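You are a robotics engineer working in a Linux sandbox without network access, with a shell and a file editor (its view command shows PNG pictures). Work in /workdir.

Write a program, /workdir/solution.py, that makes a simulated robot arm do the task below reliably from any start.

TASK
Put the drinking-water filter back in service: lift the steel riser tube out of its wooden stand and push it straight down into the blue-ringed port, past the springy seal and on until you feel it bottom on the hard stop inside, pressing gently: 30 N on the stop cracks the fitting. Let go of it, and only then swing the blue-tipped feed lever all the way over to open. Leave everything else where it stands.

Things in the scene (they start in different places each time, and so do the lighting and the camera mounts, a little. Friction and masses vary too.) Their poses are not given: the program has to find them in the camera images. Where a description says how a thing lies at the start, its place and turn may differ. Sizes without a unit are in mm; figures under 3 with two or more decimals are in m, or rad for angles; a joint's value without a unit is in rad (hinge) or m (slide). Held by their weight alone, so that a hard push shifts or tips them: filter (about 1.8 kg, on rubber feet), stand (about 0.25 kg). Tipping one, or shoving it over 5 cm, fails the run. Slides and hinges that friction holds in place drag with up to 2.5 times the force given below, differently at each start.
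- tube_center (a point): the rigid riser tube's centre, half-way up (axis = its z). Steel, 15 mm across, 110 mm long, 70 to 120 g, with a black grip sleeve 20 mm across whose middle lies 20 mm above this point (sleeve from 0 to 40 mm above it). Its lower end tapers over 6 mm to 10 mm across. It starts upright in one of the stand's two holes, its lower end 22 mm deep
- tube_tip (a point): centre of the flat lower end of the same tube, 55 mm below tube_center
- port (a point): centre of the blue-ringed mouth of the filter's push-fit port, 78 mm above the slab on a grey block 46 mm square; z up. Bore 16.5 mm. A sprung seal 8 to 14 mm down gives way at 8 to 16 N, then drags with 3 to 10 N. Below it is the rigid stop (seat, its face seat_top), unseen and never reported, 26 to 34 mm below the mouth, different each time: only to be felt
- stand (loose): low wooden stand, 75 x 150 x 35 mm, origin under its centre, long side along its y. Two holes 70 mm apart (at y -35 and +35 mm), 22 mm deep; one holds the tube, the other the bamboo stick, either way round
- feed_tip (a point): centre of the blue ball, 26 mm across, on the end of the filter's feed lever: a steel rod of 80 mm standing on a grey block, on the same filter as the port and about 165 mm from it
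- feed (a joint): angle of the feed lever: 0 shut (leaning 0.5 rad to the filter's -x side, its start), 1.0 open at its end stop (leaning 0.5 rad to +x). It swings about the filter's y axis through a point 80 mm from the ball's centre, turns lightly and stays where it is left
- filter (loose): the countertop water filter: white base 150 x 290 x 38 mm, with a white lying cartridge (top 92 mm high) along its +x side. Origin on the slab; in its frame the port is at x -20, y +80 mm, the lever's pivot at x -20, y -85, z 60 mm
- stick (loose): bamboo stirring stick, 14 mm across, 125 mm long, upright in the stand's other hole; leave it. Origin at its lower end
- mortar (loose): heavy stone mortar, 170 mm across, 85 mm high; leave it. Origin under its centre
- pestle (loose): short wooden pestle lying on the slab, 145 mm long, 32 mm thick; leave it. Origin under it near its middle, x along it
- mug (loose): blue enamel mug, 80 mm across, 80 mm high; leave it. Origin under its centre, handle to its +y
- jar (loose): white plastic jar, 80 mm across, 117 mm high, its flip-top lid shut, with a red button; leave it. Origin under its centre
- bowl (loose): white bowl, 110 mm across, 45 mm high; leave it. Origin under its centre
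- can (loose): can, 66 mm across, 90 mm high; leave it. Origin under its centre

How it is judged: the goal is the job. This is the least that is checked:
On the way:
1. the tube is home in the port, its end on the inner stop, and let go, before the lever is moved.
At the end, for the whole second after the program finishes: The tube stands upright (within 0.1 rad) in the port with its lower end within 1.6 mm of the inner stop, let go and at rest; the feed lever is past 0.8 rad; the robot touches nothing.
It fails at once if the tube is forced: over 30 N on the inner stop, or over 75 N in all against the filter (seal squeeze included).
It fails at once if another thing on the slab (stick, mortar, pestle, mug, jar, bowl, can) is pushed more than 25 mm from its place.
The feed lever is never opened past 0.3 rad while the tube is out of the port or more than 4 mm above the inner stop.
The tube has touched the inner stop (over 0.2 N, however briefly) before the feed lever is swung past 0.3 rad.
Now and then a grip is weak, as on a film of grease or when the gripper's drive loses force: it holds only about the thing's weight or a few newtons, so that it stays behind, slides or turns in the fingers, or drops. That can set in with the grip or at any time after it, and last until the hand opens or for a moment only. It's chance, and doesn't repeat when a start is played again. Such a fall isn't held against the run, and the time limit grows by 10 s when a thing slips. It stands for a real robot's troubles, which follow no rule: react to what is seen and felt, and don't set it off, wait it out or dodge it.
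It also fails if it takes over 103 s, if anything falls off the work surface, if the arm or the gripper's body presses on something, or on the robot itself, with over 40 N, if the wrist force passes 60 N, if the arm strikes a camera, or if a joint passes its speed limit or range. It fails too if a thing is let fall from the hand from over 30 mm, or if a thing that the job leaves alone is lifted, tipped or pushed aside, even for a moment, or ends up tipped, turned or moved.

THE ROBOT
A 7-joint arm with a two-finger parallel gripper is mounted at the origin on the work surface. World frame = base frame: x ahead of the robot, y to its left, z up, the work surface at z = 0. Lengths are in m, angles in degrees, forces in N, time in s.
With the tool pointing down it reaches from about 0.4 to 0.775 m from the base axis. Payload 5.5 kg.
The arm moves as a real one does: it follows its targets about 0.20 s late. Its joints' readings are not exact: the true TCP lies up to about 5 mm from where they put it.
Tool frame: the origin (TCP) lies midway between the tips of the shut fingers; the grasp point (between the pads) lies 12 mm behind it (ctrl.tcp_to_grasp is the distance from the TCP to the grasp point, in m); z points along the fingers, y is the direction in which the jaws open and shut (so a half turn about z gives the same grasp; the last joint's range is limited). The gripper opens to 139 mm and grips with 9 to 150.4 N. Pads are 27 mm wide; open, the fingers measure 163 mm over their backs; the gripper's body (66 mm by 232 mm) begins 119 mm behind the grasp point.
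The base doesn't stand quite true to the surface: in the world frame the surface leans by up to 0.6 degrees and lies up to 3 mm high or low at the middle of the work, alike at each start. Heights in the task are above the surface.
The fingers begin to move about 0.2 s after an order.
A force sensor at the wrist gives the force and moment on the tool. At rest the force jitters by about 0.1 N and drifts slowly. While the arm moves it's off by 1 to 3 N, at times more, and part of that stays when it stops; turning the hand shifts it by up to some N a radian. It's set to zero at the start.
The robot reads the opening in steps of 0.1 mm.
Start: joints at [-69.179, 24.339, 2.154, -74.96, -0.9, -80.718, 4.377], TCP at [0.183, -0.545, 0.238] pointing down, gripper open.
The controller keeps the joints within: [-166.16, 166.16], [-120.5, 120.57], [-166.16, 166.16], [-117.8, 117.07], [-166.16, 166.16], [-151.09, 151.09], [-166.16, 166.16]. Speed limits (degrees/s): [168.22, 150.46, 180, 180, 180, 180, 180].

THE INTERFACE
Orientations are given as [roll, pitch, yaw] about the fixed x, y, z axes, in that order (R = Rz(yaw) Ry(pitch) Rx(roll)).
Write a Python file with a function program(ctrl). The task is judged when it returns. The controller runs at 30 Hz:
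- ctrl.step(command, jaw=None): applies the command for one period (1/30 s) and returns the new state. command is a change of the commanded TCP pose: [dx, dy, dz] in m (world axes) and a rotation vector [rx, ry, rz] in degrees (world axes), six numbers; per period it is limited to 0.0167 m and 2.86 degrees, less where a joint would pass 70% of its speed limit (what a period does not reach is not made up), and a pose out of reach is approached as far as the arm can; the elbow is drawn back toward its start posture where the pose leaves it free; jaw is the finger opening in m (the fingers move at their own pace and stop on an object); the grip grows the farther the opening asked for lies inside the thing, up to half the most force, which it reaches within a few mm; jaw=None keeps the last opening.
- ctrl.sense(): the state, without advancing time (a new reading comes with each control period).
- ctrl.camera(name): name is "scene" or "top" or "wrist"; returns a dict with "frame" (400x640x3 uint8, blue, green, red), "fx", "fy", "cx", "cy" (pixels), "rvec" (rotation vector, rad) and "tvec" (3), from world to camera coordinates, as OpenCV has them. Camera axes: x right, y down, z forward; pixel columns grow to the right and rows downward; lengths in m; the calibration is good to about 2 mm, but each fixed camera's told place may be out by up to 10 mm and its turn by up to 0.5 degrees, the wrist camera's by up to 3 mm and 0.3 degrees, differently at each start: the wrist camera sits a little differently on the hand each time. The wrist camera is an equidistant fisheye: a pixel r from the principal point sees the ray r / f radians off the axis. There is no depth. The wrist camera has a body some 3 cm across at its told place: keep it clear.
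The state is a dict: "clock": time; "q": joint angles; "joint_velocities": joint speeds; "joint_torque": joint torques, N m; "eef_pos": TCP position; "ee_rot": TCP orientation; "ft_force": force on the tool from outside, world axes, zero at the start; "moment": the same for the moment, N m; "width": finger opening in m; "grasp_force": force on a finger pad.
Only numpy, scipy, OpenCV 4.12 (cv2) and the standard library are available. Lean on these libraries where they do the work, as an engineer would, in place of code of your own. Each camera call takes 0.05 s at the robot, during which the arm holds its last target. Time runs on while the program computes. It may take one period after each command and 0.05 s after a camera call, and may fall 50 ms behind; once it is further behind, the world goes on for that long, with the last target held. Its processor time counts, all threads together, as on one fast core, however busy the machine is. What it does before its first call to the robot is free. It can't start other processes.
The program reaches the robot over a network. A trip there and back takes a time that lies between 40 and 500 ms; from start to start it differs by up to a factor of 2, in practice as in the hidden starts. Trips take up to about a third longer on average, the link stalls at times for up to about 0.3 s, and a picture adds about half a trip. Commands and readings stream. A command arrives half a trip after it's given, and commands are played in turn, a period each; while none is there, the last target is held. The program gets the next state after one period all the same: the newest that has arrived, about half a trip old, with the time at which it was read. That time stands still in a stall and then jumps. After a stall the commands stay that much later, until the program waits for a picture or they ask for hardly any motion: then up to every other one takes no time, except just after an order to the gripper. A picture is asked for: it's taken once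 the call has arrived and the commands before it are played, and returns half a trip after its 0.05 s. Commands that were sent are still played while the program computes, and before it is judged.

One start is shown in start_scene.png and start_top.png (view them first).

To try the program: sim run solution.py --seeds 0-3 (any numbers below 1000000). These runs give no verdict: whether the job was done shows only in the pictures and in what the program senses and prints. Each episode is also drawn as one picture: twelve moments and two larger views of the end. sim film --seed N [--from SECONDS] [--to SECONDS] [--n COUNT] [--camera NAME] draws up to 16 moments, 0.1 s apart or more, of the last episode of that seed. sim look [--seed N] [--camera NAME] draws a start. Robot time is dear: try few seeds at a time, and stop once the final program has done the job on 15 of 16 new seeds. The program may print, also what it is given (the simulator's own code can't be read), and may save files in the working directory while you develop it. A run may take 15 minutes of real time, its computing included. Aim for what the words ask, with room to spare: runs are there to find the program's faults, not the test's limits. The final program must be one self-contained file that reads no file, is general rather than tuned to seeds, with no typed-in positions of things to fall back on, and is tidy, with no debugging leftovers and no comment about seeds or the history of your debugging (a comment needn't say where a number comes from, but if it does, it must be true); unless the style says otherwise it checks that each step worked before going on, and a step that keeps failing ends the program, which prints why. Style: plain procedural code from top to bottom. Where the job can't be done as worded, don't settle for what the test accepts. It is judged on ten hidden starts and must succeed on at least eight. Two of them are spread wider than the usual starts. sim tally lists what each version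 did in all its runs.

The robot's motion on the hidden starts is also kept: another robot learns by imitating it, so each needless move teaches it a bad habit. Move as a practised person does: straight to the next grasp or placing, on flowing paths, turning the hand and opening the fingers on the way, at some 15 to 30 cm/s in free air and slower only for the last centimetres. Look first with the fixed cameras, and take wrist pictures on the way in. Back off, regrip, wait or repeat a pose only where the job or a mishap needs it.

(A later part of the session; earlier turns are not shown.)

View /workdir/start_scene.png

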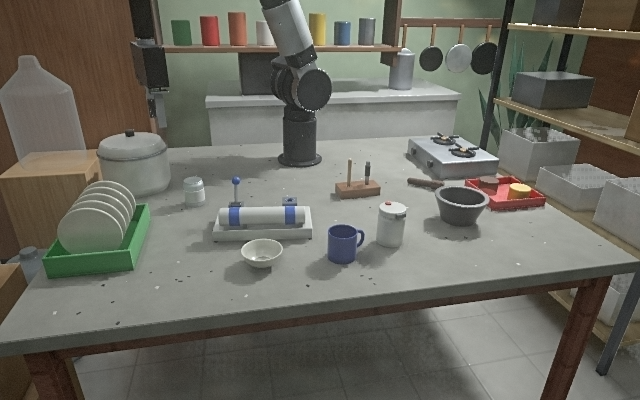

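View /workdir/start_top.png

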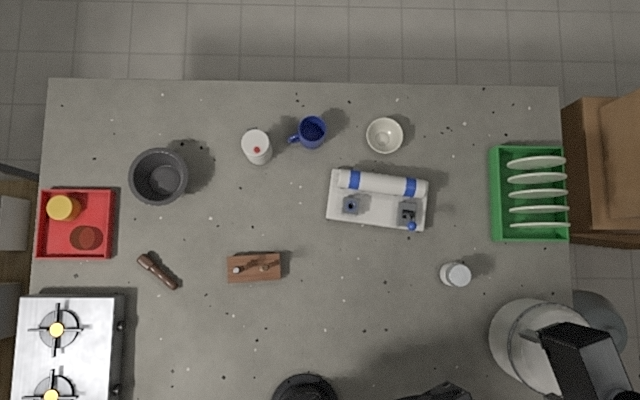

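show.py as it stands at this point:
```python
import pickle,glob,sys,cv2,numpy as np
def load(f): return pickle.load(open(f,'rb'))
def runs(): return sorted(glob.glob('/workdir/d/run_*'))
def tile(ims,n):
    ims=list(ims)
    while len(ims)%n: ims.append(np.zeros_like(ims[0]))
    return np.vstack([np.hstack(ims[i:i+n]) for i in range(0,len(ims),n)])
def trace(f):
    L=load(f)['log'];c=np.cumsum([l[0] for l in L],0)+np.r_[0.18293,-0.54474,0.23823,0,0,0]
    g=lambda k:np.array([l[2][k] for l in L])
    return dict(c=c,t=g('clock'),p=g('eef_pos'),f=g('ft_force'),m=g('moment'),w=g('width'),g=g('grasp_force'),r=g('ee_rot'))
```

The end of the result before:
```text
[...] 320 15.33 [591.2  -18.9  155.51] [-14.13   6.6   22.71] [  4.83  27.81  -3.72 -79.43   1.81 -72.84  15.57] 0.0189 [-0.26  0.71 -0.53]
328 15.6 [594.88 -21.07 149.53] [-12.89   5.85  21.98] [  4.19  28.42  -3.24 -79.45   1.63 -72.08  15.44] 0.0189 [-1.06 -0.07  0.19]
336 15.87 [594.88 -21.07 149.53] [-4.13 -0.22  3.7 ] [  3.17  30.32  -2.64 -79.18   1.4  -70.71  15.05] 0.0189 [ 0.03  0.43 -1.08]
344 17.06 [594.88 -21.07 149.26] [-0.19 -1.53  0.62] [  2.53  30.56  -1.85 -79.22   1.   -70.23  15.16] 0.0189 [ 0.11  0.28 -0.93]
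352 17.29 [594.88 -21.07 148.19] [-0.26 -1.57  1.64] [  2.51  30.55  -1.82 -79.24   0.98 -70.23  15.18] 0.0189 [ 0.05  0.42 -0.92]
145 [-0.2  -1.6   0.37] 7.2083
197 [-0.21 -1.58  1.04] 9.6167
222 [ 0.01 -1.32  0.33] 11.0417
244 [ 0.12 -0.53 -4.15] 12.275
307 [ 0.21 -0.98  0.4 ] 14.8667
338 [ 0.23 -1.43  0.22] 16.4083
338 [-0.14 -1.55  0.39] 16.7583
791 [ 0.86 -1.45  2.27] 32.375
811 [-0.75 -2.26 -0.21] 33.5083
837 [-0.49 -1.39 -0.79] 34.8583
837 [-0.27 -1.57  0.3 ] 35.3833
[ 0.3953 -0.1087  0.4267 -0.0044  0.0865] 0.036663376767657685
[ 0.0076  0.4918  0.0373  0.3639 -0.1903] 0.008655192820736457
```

```bash
cd /workdir; cat > solution.py <<'E'
"""Seat the riser tube in the filter's port, then swing the feed lever open.

Lengths are in m, angles in rad and forces in N. The fixed cameras give a rough
layout, wrist pictures refine it, and the stops are found by feel.
"""
import itertools
from types import SimpleNamespace

import cv2
import numpy as np
from scipy.interpolate import BSpline
from scipy.ndimage import gaussian_filter1d
from scipy.spatial.transform import Rotation

cv2.setNumThreads(1)

DT = 1 / 30
UP = np.array([0.0, 0.0, 1.0])
TRIES = 4

# The filter in its own frame.
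PORT = np.array([-0.020, 0.080, 0.078])
PIVOT = np.array([-0.020, -0.085, 0.060])
BANDS = np.array([[0.053, 0.080, 0.080], [0.053, -0.080, 0.080]])
BALL_SHUT = PIVOT + 0.080 * np.array([-np.sin(0.5), 0, np.cos(0.5)])
BALL_OPEN = PIVOT + 0.080 * np.array([np.sin(0.5), 0, np.cos(0.5)])
BALL_RADIUS = 0.013

# The tube. Its collar is the black upper face of the grip sleeve.
TIP_TO_COLLAR = 0.095
COLLAR_IN_STAND = 0.035 - 0.022 + TIP_TO_COLLAR
TCP_TO_COLLAR = 0.032
HANG = TIP_TO_COLLAR - TCP_TO_COLLAR

# Finger openings.
JAW_OPEN = 0.045
JAW_EASED = 0.028
JAW_GRIP = 0.008
JAW_EMPTY = 0.011

# Speeds. The stop is stiff and is felt about half a second late, hence the creep.
CRUISE = 0.28
ACCEL = 0.45
ENTRY = 0.006
CREEP = 0.0014
STIFFNESS = 14000


class Failed(Exception):
    """A step that could not be completed."""


# ---------------------------------------------------------------- geometry

def unit(v):
    return v / np.linalg.norm(v)


def rot_z(yaw):
    return Rotation.from_euler("z", yaw).as_matrix()


def heading(v):
    return np.arctan2(v[1], v[0])


def at_height(point, z):
    return np.array([point[0], point[1], z])


def hand_down(yaw, place):
    """Hand pointing down along yaw, the way round that has its camera on the far side."""
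    yaw -= np.pi * np.round((yaw - heading(place)) / np.pi)
    return Rotation.from_euler("xyz", [np.pi, 0, yaw])


# ---------------------------------------------------------------- pictures

def shoot(ctrl, name):
    shot = ctrl.camera(name)
    R = Rotation.from_rotvec(np.ravel(shot["rvec"])).as_matrix()
    frame = shot["frame"].astype(np.float32)
    blue, _, red = cv2.split(frame)
    warmth = (red - blue) / (red + blue + 20)
    return SimpleNamespace(
        R=R, eye=-R.T @ np.ravel(shot["tvec"]), fisheye=name == "wrist",
        focal=np.array([shot["fx"], shot["fy"]]), centre=np.array([shot["cx"], shot["cy"]]),
        colour=np.log(frame + 10), light=np.log(cv2.cvtColor(frame, cv2.COLOR_BGR2GRAY) + 10),
        warmth=warmth - np.median(warmth[60:260:4, 120:520:4]))


def project(pic, points):
    p = (points - pic.eye) @ pic.R.T
    if pic.fisheye:
        r = np.maximum(np.hypot(p[..., 0], p[..., 1]), 1e-9)
        scale = np.arctan2(r, p[..., 2]) / r
    else:
        scale = 1 / p[..., 2]
    return pic.centre + pic.focal * scale[..., None] * p[..., :2]


def on_level(pic, pixel, z):
    """The point at height z seen at a pixel of a fixed camera."""
    ray = np.append((pixel - pic.centre) / pic.focal, 1) @ pic.R
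    return pic.eye + ray * (z - pic.eye[2]) / ray[2]


def sample(pic, image, points):
    """Values of an image at a two-dimensional array of world points."""
    pixels = project(pic, points).astype(np.float32)
    return cv2.remap(image, pixels, None, cv2.INTER_LINEAR, borderMode=cv2.BORDER_REPLICATE)


def offsets(half, step):
    """A square grid of level offsets."""
    n = round(half / step)
    x, y = np.mgrid[-n:n + 1, -n:n + 1] * step
    return np.stack([x, y, np.zeros_like(x)], -1)


def contrast(view, plus, minus):
    """At each place in a view, the mean under one mask less the mean under another."""
    return cv2.filter2D(view, -1, plus / plus.sum() - minus / minus.sum())


def best(score, grid):
    index = np.unravel_index(np.argmax(score), score.shape)
    return grid[index], score[index]


def find_filter(top):
    """Origin and yaw of the filter, from its two blue bands and its blue ball."""
    blue = cv2.morphologyEx(np.uint8(top.warmth < -0.2), cv2.MORPH_CLOSE, np.ones((3, 3), np.uint8))
    _, _, stats, centres = cv2.connectedComponentsWithStats(blue)
    area = stats[:, cv2.CC_STAT_AREA]
    bands = [on_level(top, c, BANDS[0, 2]) for c in centres[(area > 50) & (area < 350)]]
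    balls = [on_level(top, c, BALL_SHUT[2]) for c in centres[(area > 15) & (area < 120)]]
    model = np.vstack([BANDS, BALL_SHUT])
    least, pose = 0.015, None
    for pair, ball in itertools.product(itertools.permutations(bands, 2), balls):
        seen = np.array([*pair, ball])
        yaw = np.angle(np.vdot((model - model.mean(0)) @ [1, 1j, 0], seen @ [1, 1j, 0]))
        origins = seen - model @ rot_z(yaw).T
        misfit = np.abs(origins - origins.mean(0)).max()
        if misfit < least:
            least, pose = misfit, (origins.mean(0), yaw)
    return pose


def find_stand(top):
    """Origin and yaw of the stand: a wood-coloured rectangle within the arm's reach."""
    step = 0.005
    x, y = np.meshgrid(np.arange(0.15, 0.85, step), np.arange(-0.65, 0.65, step), indexing="ij")
    grid = np.stack([x, y, np.full_like(x, 0.030)], -1)
    wood = sample(top, np.clip(top.warmth / 0.18, 0, 1), grid)
    most, pose = 0.4, None
    for yaw in np.radians(np.arange(-90, 90, 6)):
        outside = (np.abs(offsets(0.105, step) @ rot_z(yaw))[..., :2] - [0.0375, 0.075]).max(-1)
        origin, score = best(contrast(wood, outside < 0, abs(outside - 0.011) < 0.008), grid)
        if score > most:
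            most, pose = score, (at_height(origin, 0), yaw)
    return pose


def sort_holes(scene, origin, yaw):
    """The stand's holes, the tube's first: a dark bar stands in it and a tan one in the other."""
    holes = origin + np.outer([0.035, -0.035], rot_z(yaw)[:, 1])
    across = at_height(scene.R[0], 0)
    shifts = np.array([a * across + b * UP for a in np.arange(-0.036, 0.037, 0.002)
                       for b in np.arange(-0.020, 0.021, 0.005)])
    column = shifts[:, None] + np.outer(np.linspace(0.074, 0.102, 6), UP)
    dark, tan = [], []
    for hole in holes:
        left, middle, right = (sample(scene, scene.light, hole + column + side * across).mean(1)
                               for side in (-0.018, 0, 0.018))
        dark.append((left + right) / 2 - middle)
        tan.append(4 * sample(scene, scene.warmth, hole + column + 0.020 * UP).mean(1))
    first, second = np.minimum(dark[0], tan[1]).max(), np.minimum(dark[1], tan[0]).max()
    return holes if first > second else holes[::-1]


def finger_shift(pic, tcp, hand, width):
    """How far along the jaws' axis the fingers appear from their told place."""
    z, y = np.meshgrid(np.arange(-0.065, -0.015, 0.002), np.arange(-0.045, 0.045, 0.0002), indexing="ij")
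    strip = sample(pic, pic.colour, tcp + np.stack([np.full_like(y, 0.012), y, z], -1) @ hand.T)
    edge = np.minimum(np.linalg.norm(strip[:, 8:] - strip[:, :-8], axis=2), 0.4).mean(0)
    shifts = np.arange(-0.006, 0.006, 0.0001)
    score = 0
    for face in (0.0015, 0.0118):
        half = width / 2 + face + np.linspace(-0.0016, 0.0016, 17)
        left, right = (np.interp(shifts[:, None] + side * half, y[0, 4:-4], edge) for side in (-1, 1))
        score = score + np.sqrt(left * right).max(1)
    return shifts[np.argmax(score)]


def collar_score(pic, centres, spread):
    """How much darker than both its neighbours the collar's near arc is, for each centre."""
    angles = heading(pic.eye - centres.mean(0)) + np.linspace(-spread, spread, 21)
    arc = np.stack([np.cos(angles), np.sin(angles), 0 * angles], -1)
    inner, ring, outer = (sample(pic, pic.light, centres[:, None] + radius * arc)
                          for radius in (0.0063, 0.0088, 0.0113))
    return (np.minimum(inner, outer) - ring + 0.5 * ((inner + outer) / 2 - ring)).mean(1)


def find_standing_tube(pic, guess):
    """The collar of the tube in the stand: a grey spot on the wood, then its dark ring."""
    step = 0.001
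    grid = at_height(guess, COLLAR_IN_STAND) + offsets(0.050, step)
    wood = sample(pic, np.clip(pic.warmth / 0.2, 0, 1), grid)
    radius = np.linalg.norm(offsets(0.018, step), axis=-1)
    score = contrast(wood, abs(radius - 0.015) < 0.002, radius < 0.008)
    spot, grey = best(score[15:-15, 15:-15], grid[15:-15, 15:-15])
    if grey < 0.45:
        return None
    centres = (spot + offsets(0.005, 0.0002)).reshape(-1, 3)
    return best(collar_score(pic, centres, 1.9), centres)[0]


def find_collar_height(pic, axis, low, high):
    """Height of the collar of an upright tube whose axis is known."""
    centres = at_height(axis, 0) + np.outer(np.arange(low, high, 0.0003), UP)
    centre, score = best(collar_score(pic, centres, 0.8), centres)
    return centre[2] if score > 0.15 else None


def find_blue(pic, guess, radii, surround, least):
    """Centre of a level blue ring or disc near a guess; radii and surround are (inner, outer)."""
    step = 0.0004
    grid = guess + offsets(0.056, step)
    radius = np.linalg.norm(offsets(surround[1], step), axis=-1)
    score = contrast(sample(pic, np.clip(-pic.warmth, 0, 0.3), grid),
                     (radius >= radii[0]) & (radius < radii[1]),
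                     (radius >= surround[0]) & (radius < surround[1]))
    centre, blue = best(score[45:-45, 45:-45], grid[45:-45, 45:-45])
    return centre if blue > least else None


def find_port(pic, guess):
    return find_blue(pic, guess, (0.0108, 0.0132), (0.0151, 0.0175), 0.035)


def find_ball(pic, guess):
    return find_blue(pic, guess, (0, BALL_RADIUS), (BALL_RADIUS, 0.018), 0.1)


# ---------------------------------------------------------------- motion

def connect(ctrl):
    """The arm's commanded pose and latest reading, and where its camera is told to be."""
    pic = shoot(ctrl, "wrist")
    state = ctrl.sense()
    hand = Rotation.from_euler("xyz", state["ee_rot"], degrees=True)
    pos = np.array(state["eef_pos"])
    return SimpleNamespace(ctrl=ctrl, state=state, pos=pos, hand=hand, jaw=None, camera_shift=0.0,
                           camera_R=pic.R @ hand.as_matrix(), camera_at=hand.inv().apply(pic.eye - pos))


def step(arm, pos, hand=None):
    hand = arm.hand if hand is None else hand
    turn = (hand * arm.hand.inv()).as_rotvec(degrees=True)
    arm.state = arm.ctrl.step(np.concatenate([pos - arm.pos, turn]), arm.jaw)
    arm.pos, arm.hand = pos, hand


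def hold(arm, seconds, until=None):
    for _ in range(round(seconds / DT)):
        step(arm, arm.pos)
        if until and until(arm):
            return True
    return False


def move(arm, points, hand=None, speed=CRUISE, end_speed=0.0, turn_from=0.0, abort=None):
    """Follow a smooth curve guided by points, turning to hand from the share turn_from of it on.

    Brakes and returns False once abort(arm) holds.
    """
    points = np.array([arm.pos, *points])
    degree = min(2, len(points) - 1)
    knots = np.r_[[0] * degree, np.linspace(0, 1, len(points) - degree + 1), [1] * degree]
    curve = BSpline(knots, points, degree)(np.linspace(0, 1, 400))
    ds = np.maximum(np.linalg.norm(np.diff(curve, axis=0), axis=1), 1e-9)
    s = np.r_[0, np.cumsum(ds)]
    start = arm.hand
    turn = np.zeros(3) if hand is None else (hand * start.inv()).as_rotvec()
    speed = min(speed, 0.7 * s[-1] * (1 - turn_from) / max(np.linalg.norm(turn), 1e-9))

    bend = np.linalg.norm(np.gradient(np.gradient(curve, s, axis=0), s, axis=0), axis=1)
    cap = np.minimum(speed ** 2, 2 * ACCEL / np.maximum(bend, 1e-9))
    cap[0], cap[-1] = 0, end_speed ** 2
    v = np.sqrt((cap + 2 * ACCEL * np.abs(s[:, None] - s)).min(1))
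    t = np.r_[0, np.cumsum(2 * ds / (v[1:] + v[:-1]))]
    travel = gaussian_filter1d(np.interp(np.arange(-2 * DT, t[-1] + 3 * DT, DT), t, s), 1.2, mode="nearest")
    travel[-1] = s[-1]

    done, pace, aborted = 0.0, 0.0, False
    for planned in travel:
        pace = min(planned - done, pace - 3 * ACCEL * DT ** 2) if aborted else planned - done
        if aborted and pace <= 0:
            break
        done += pace
        share = np.clip((done / s[-1] - turn_from) / (1 - turn_from), 0, 1)
        step(arm, np.array([np.interp(done, s, axis) for axis in curve.T]),
             Rotation.from_rotvec(turn * share ** 2 * (3 - 2 * share)) * start)
        aborted = aborted or bool(abort and abort(arm))
    return not aborted


def round_base(start, goal):
    """Guide points of a way between two places that bows out around the robot's base."""
    shares = np.linspace(0, 1, 2 + int(abs(heading(goal) - heading(start)) / 0.45))[1:-1]
    points = [start + share * (goal - start) for share in shares]
    return [p + max(0, 0.44 - np.hypot(p[0], p[1])) * unit(at_height(p, 0)) for p in points]


def look(arm, calibrate=False):
    """A wrist picture, its pose corrected for the camera's sideways shift on the hand."""
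    hold(arm, 0.1)
    pic = shoot(arm.ctrl, "wrist")
    arm.state = arm.ctrl.sense()
    hand = pic.R.T @ arm.camera_R
    pic.tcp = pic.eye - hand @ arm.camera_at
    if calibrate:
        arm.camera_shift = finger_shift(pic, pic.tcp, hand, arm.state["width"])
    pic.eye = pic.eye - arm.camera_shift * hand[:, 1]
    return pic


def force(arm):
    return np.array(arm.state["ft_force"])


def is_empty(arm):
    return arm.state["width"] < JAW_EMPTY


def grip(arm):
    """Close the fingers; True if they have stopped on the tube."""
    arm.jaw = JAW_GRIP
    hold(arm, 1.5, until=lambda a: a.state["grasp_force"] > 40 and a.state["width"] < 0.022)
    return JAW_EMPTY < arm.state["width"] < 0.022


def release(arm, opening):
    arm.jaw = opening
    if not hold(arm, 2.0, until=lambda a: a.state["width"] > 0.024):
        raise Failed("the fingers do not open")


# ---------------------------------------------------------------- the job

def survey(ctrl):
    """Rough places of the port, the ball, the tube and the stick."""
    for _ in range(TRIES):
        top = shoot(ctrl, "top")
        filter_pose, stand_pose = find_filter(top), find_stand(top)
        if filter_pose and stand_pose:
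            origin, yaw = filter_pose
            tube, stick = sort_holes(shoot(ctrl, "scene"), *stand_pose)
            return SimpleNamespace(port=origin + rot_z(yaw) @ PORT, ball=origin + rot_z(yaw) @ BALL_SHUT,
                                   filter_yaw=yaw, tube=tube, stick=stick, stand_yaw=stand_pose[1])
    raise Failed("the top camera does not show the filter and the stand")


def take_from_stand(arm, layout):
    """Look down on the tube and grip its sleeve. False if the stand does not hold it."""
    hand = hand_down(layout.stand_yaw, layout.tube)
    arm.jaw = JAW_OPEN
    view = at_height(layout.tube, 0.175) - hand.apply([0.040, 0, 0])
    move(arm, [*round_base(arm.pos, view + 0.03 * UP), view], hand)
    pic = look(arm, calibrate=True)
    collar = find_standing_tube(pic, layout.tube)
    if collar is None:
        layout.tube, layout.stick = layout.stick, layout.tube
        collar = find_standing_tube(pic, layout.tube)
    if collar is None:
        layout.tube, layout.stick = layout.stick, layout.tube
        return False
    shift = at_height(collar - layout.tube, 0)
    layout.tube, layout.stick = layout.tube + shift, layout.stick + shift
    move(arm, [collar + 0.045 * UP, collar, collar - TCP_TO_COLLAR * UP], speed=0.2)
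    return grip(arm)


def port_view(layout, hand):
    return layout.port + (HANG + 0.038) * UP - hand.apply([0.034, 0, 0])


def carry_to_port(arm, layout):
    """Lift the tube and carry it, around the stick, to just short of the port."""
    hand = hand_down(layout.filter_yaw, layout.port)
    view = port_view(layout, hand)
    level = HANG + 0.135
    way = [arm.pos + 0.03 * UP, at_height(arm.pos, level)]
    ahead = unit(at_height(view - arm.pos, 0))
    side = np.cross(UP, ahead)
    to_stick = layout.stick - arm.pos
    if to_stick @ ahead > 0 and abs(to_stick @ side) < 0.045:
        way.append(at_height(layout.stick - np.copysign(0.055, to_stick @ side) * side, level))
    way += [at_height(view - 0.08 * ahead, level), view]
    return move(arm, way, hand, turn_from=0.2, abort=is_empty)


def sight_port(arm, layout):
    """Refine the filter's place, and return how far below the TCP the held tube's tip hangs."""
    for _ in range(TRIES):
        pic = look(arm)
        port, ball = find_port(pic, layout.port), find_ball(pic, layout.ball)
        collar = find_collar_height(pic, pic.tcp, pic.tcp[2] - 0.020, pic.tcp[2] + 0.055)
        if port is not None and ball is not None:
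            layout.port, layout.ball = port, ball
            layout.filter_yaw = heading(ball - port) - heading(BALL_SHUT - PORT)
            print("sight", port, np.linalg.norm((ball - port)[:2]), collar and collar - pic.tcp[2])
            slid = 0 if collar is None else pic.tcp[2] + TCP_TO_COLLAR - collar
            return HANG + (slid if abs(slid) > 0.005 else 0)
    raise Failed("the wrist camera does not show the port and the ball")


def push_home(arm, mouth, rest, brisk_to):
    """Push the tube down until it bottoms, giving way to side forces.

    mouth is the TCP's height with the tip in the port's mouth, rest the force
    reading out of contact, and brisk_to the depth from which the stop may be near.
    Returns "home", "blocked" or "slipped".
    """
    depths, pushes = [], []
    clock, stale = None, 0
    while True:
        felt = force(arm) - rest
        depth, ordered = mouth - arm.state["eef_pos"][2], mouth - arm.pos[2]
        stale = stale + 1 if arm.state["clock"] == clock else 0
        clock = arm.state["clock"]
        depths.append(depth)
        pushes.append(felt[2])
        if felt[2] > 4:
            brisk_to = min(brisk_to, depth + 0.008)
        if depth > 0.040 or (depth > 0.024 and max(pushes[-20:]) < 2) or is_empty(arm):
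            return "slipped"
        if (depth < 0.006 and felt[2] > 7) or (ordered < brisk_to and felt[2] > 24) or np.hypot(*felt[:2]) > 15:
            return "blocked"

        if ordered >= brisk_to:
            behind = depth - np.array(depths)
            window = (behind > 0.0005) & (behind < 0.0025)
            drag = np.median(np.array(pushes)[window]) if window.any() else 0
            if np.mean(pushes[-2:]) > drag + 4 and press(arm, rest, max(drag + 8, 18)):
                return "home" if depth > 0.019 else "blocked"

        speed = 0 if stale > 1 else ENTRY if ordered < brisk_to else CREEP
        give = 0.00015 * np.sign(felt) * np.clip(np.abs(felt) - 1, 0, 6)
        step(arm, arm.pos + DT * at_height(give, -speed))


def press(arm, rest, firm):
    """Lean on a resistance: True if it bears the force firm, False if it gives way."""
    last = -np.inf
    while True:
        until = arm.state["clock"] + 0.6
        hold(arm, 1.5, until=lambda a: a.state["clock"] > until)
        push = (force(arm) - rest)[2]
        print("press", round(push, 1), round(firm, 1))
        if push >= firm:
            return True
        if push < last + 1:
            return False
        last = push
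        step(arm, arm.pos - min(firm + 2 - push, 7) / STIFFNESS * UP)


def seat_tube(arm, layout):
    """Put the held tube into the port and push it home. False if it was lost on the way."""
    hang = sight_port(arm, layout)
    rest = force(arm)
    mouth = layout.port[2] + hang
    above = at_height(layout.port, mouth)
    if not move(arm, [above + 0.030 * UP, above + 0.018 * UP, above + 0.004 * UP], end_speed=ENTRY, abort=is_empty):
        return False
    outcome = push_home(arm, mouth, rest, 0.023)
    print(outcome, mouth - arm.state["eef_pos"][2])
    if outcome != "home":
        look(arm)
        raise Failed(outcome)
    arm.jaw = JAW_OPEN
    hold(arm, 0.15)
    pic = look(arm)
    top = layout.port[2] + TIP_TO_COLLAR
    collar = find_collar_height(pic, layout.port, top - 0.045, top)
    print("depth seen", collar and top - collar)
    release(arm, JAW_OPEN)
    return True


def open_lever(arm, layout):
    """Back away from the tube, and push the ball over to its end stop with the shut fingers."""
    R = rot_z(layout.filter_yaw)
    ahead = R[:, 0]
    ball_open = layout.ball + R @ (BALL_OPEN - BALL_SHUT)
    to_tcp = -(BALL_RADIUS + 0.012) * ahead - 0.010 * UP
    clear = arm.pos - 0.045 * ahead + 0.012 * UP
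    behind = layout.ball + to_tcp - 0.030 * ahead
    end = ball_open + to_tcp

    def shut_when_clear(a):
        if (a.pos - layout.port) @ ahead < -0.035:
            a.jaw = 0.0
        return False

    move(arm, [clear, clear - 0.045 * ahead + 0.010 * UP, behind - 0.015 * ahead, behind + 0.030 * ahead,
               end - 0.007 * ahead], speed=0.2, end_speed=ENTRY, abort=shut_when_clear)
    rest = force(arm)
    while (arm.pos - end) @ ahead < 0.010 and (rest - force(arm)) @ ahead < 4:
        step(arm, arm.pos + ENTRY * DT * ahead)
    print("lever", (arm.state["eef_pos"] - end) @ ahead, force(arm) - rest)
    move(arm, [arm.pos - 0.020 * ahead, arm.pos - 0.030 * ahead + 0.050 * UP])
    ball = find_ball(look(arm), ball_open)
    print("ball", (ball - ball_open) @ R)


def program(ctrl):
    try:
        layout = survey(ctrl)
        arm = connect(ctrl)
        for _ in range(TRIES):
            if take_from_stand(arm, layout) and carry_to_port(arm, layout) and seat_tube(arm, layout):
                break
            print("lost", arm.state["clock"], arm.pos)
            look(arm); shoot(ctrl, "top"); shoot(ctrl, "scene")
        else:
            raise Failed("the tube could not be brought to the port")
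        open_lever(arm, layout)
    except Failed as reason:
        print("Stopped:", reason)
E
cat >> show.py <<'E'
class Fake:
    def __init__(s,p): s.p=p
    def camera(s,n): return s.p
def pic(p):
    import solution
    return solution.shoot(Fake(p),p['name'])
E
python3 -c "
from show import *
import solution as S, vis, time
np.set_printoptions(precision=4,suppress=True)
for f in runs():
    P=load(f)['pics'];t=time.time();top=pic(P[0]);fo,fy=S.find_filter(top);so,sy=S.find_stand(top);H=S.sort_holes(pic(P[1]),so,sy);print(f,time.time()-t)
    for i in (2,3,4):
        t=time.time();c=S.find_standing_tube(pic(P[i]),H[0]);t=time.time()-t;_,o,a=vis.refine_stand(P[i],so,sy)
        h=o+S.rot_z(a)[:,1]*0.035*np.sign((H[0]-so)@S.rot_z(sy)[:,1])
        print(c,h,S.find_standing_tube(pic(P[i]),H[1]),t)
        if len(P)>10: break
    if len(P)>10:
        t=time.time();p=pic(P[6]);a=S.find_port(p,fo+S.rot_z(fy)@S.PORT);b=S.find_ball(p,fo+S.rot_z(fy)@S.BALL_SHUT);print(a,b,np.linalg.norm((a-b)[:2]),time.time()-t)
        for i in (4,5,6,7,9,10):
            tcp=P[i]['state']['eef_pos'];print(S.find_collar_height(pic(P[i]),tcp,tcp[2]-.02,tcp[2]+.055)-tcp[2])
"
```

```text
/workdir/d/run_1799218316184.pkl 0.8100278377532959
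[0.4116 0.3257 0.108 ] [0.4128 0.3279 0.035 ] None 0.042095184326171875
[0.4112 0.3255 0.108 ] [0.4134 0.3283 0.035 ] None 0.03220987319946289
[0.4116 0.3253 0.108 ] [0.4138 0.3277 0.035 ] [0.4276 0.2827 0.108 ] 0.02679896354675293
/workdir/d/run_1799218316685.pkl 0.5188543796539307
[0.4058 0.2149 0.108 ] [0.405  0.2155 0.035 ] None 0.020870208740234375
[0.4056 0.2149 0.108 ] [0.405  0.2155 0.035 ] None 0.020449399948120117
[0.4058 0.2145 0.108 ] [0.4057 0.2157 0.035 ] None 0.023401260375976562
/workdir/d/run_1799218523480.pkl 0.538327693939209
[0.4648 0.1195 0.108 ] [0.4657 0.1199 0.035 ] None 0.03301239013671875
[ 0.4775 -0.1349  0.078 ] [ 0.4453 -0.3012  0.1302] 0.16939903370805268 0.06215047836303711
0.032200000000000284
0.01629999999999937
0.03339999999999907
0.03339999999999907
0.03249999999999907
0.03249999999999906
/workdir/d/run_1799218533902.pkl 0.6154892444610596
[0.4055 0.2832 0.108 ] [0.4069 0.2833 0.035 ] None 0.03357195854187012
[ 0.5948 -0.0218  0.078 ] [ 0.5152 -0.1704  0.1302] 0.16854596263126867 0.07507896423339844
0.03160000000000028
0.013599999999999418
0.033099999999999075
0.032499999999999085
0.03129999999999908
0.031299999999999106
```

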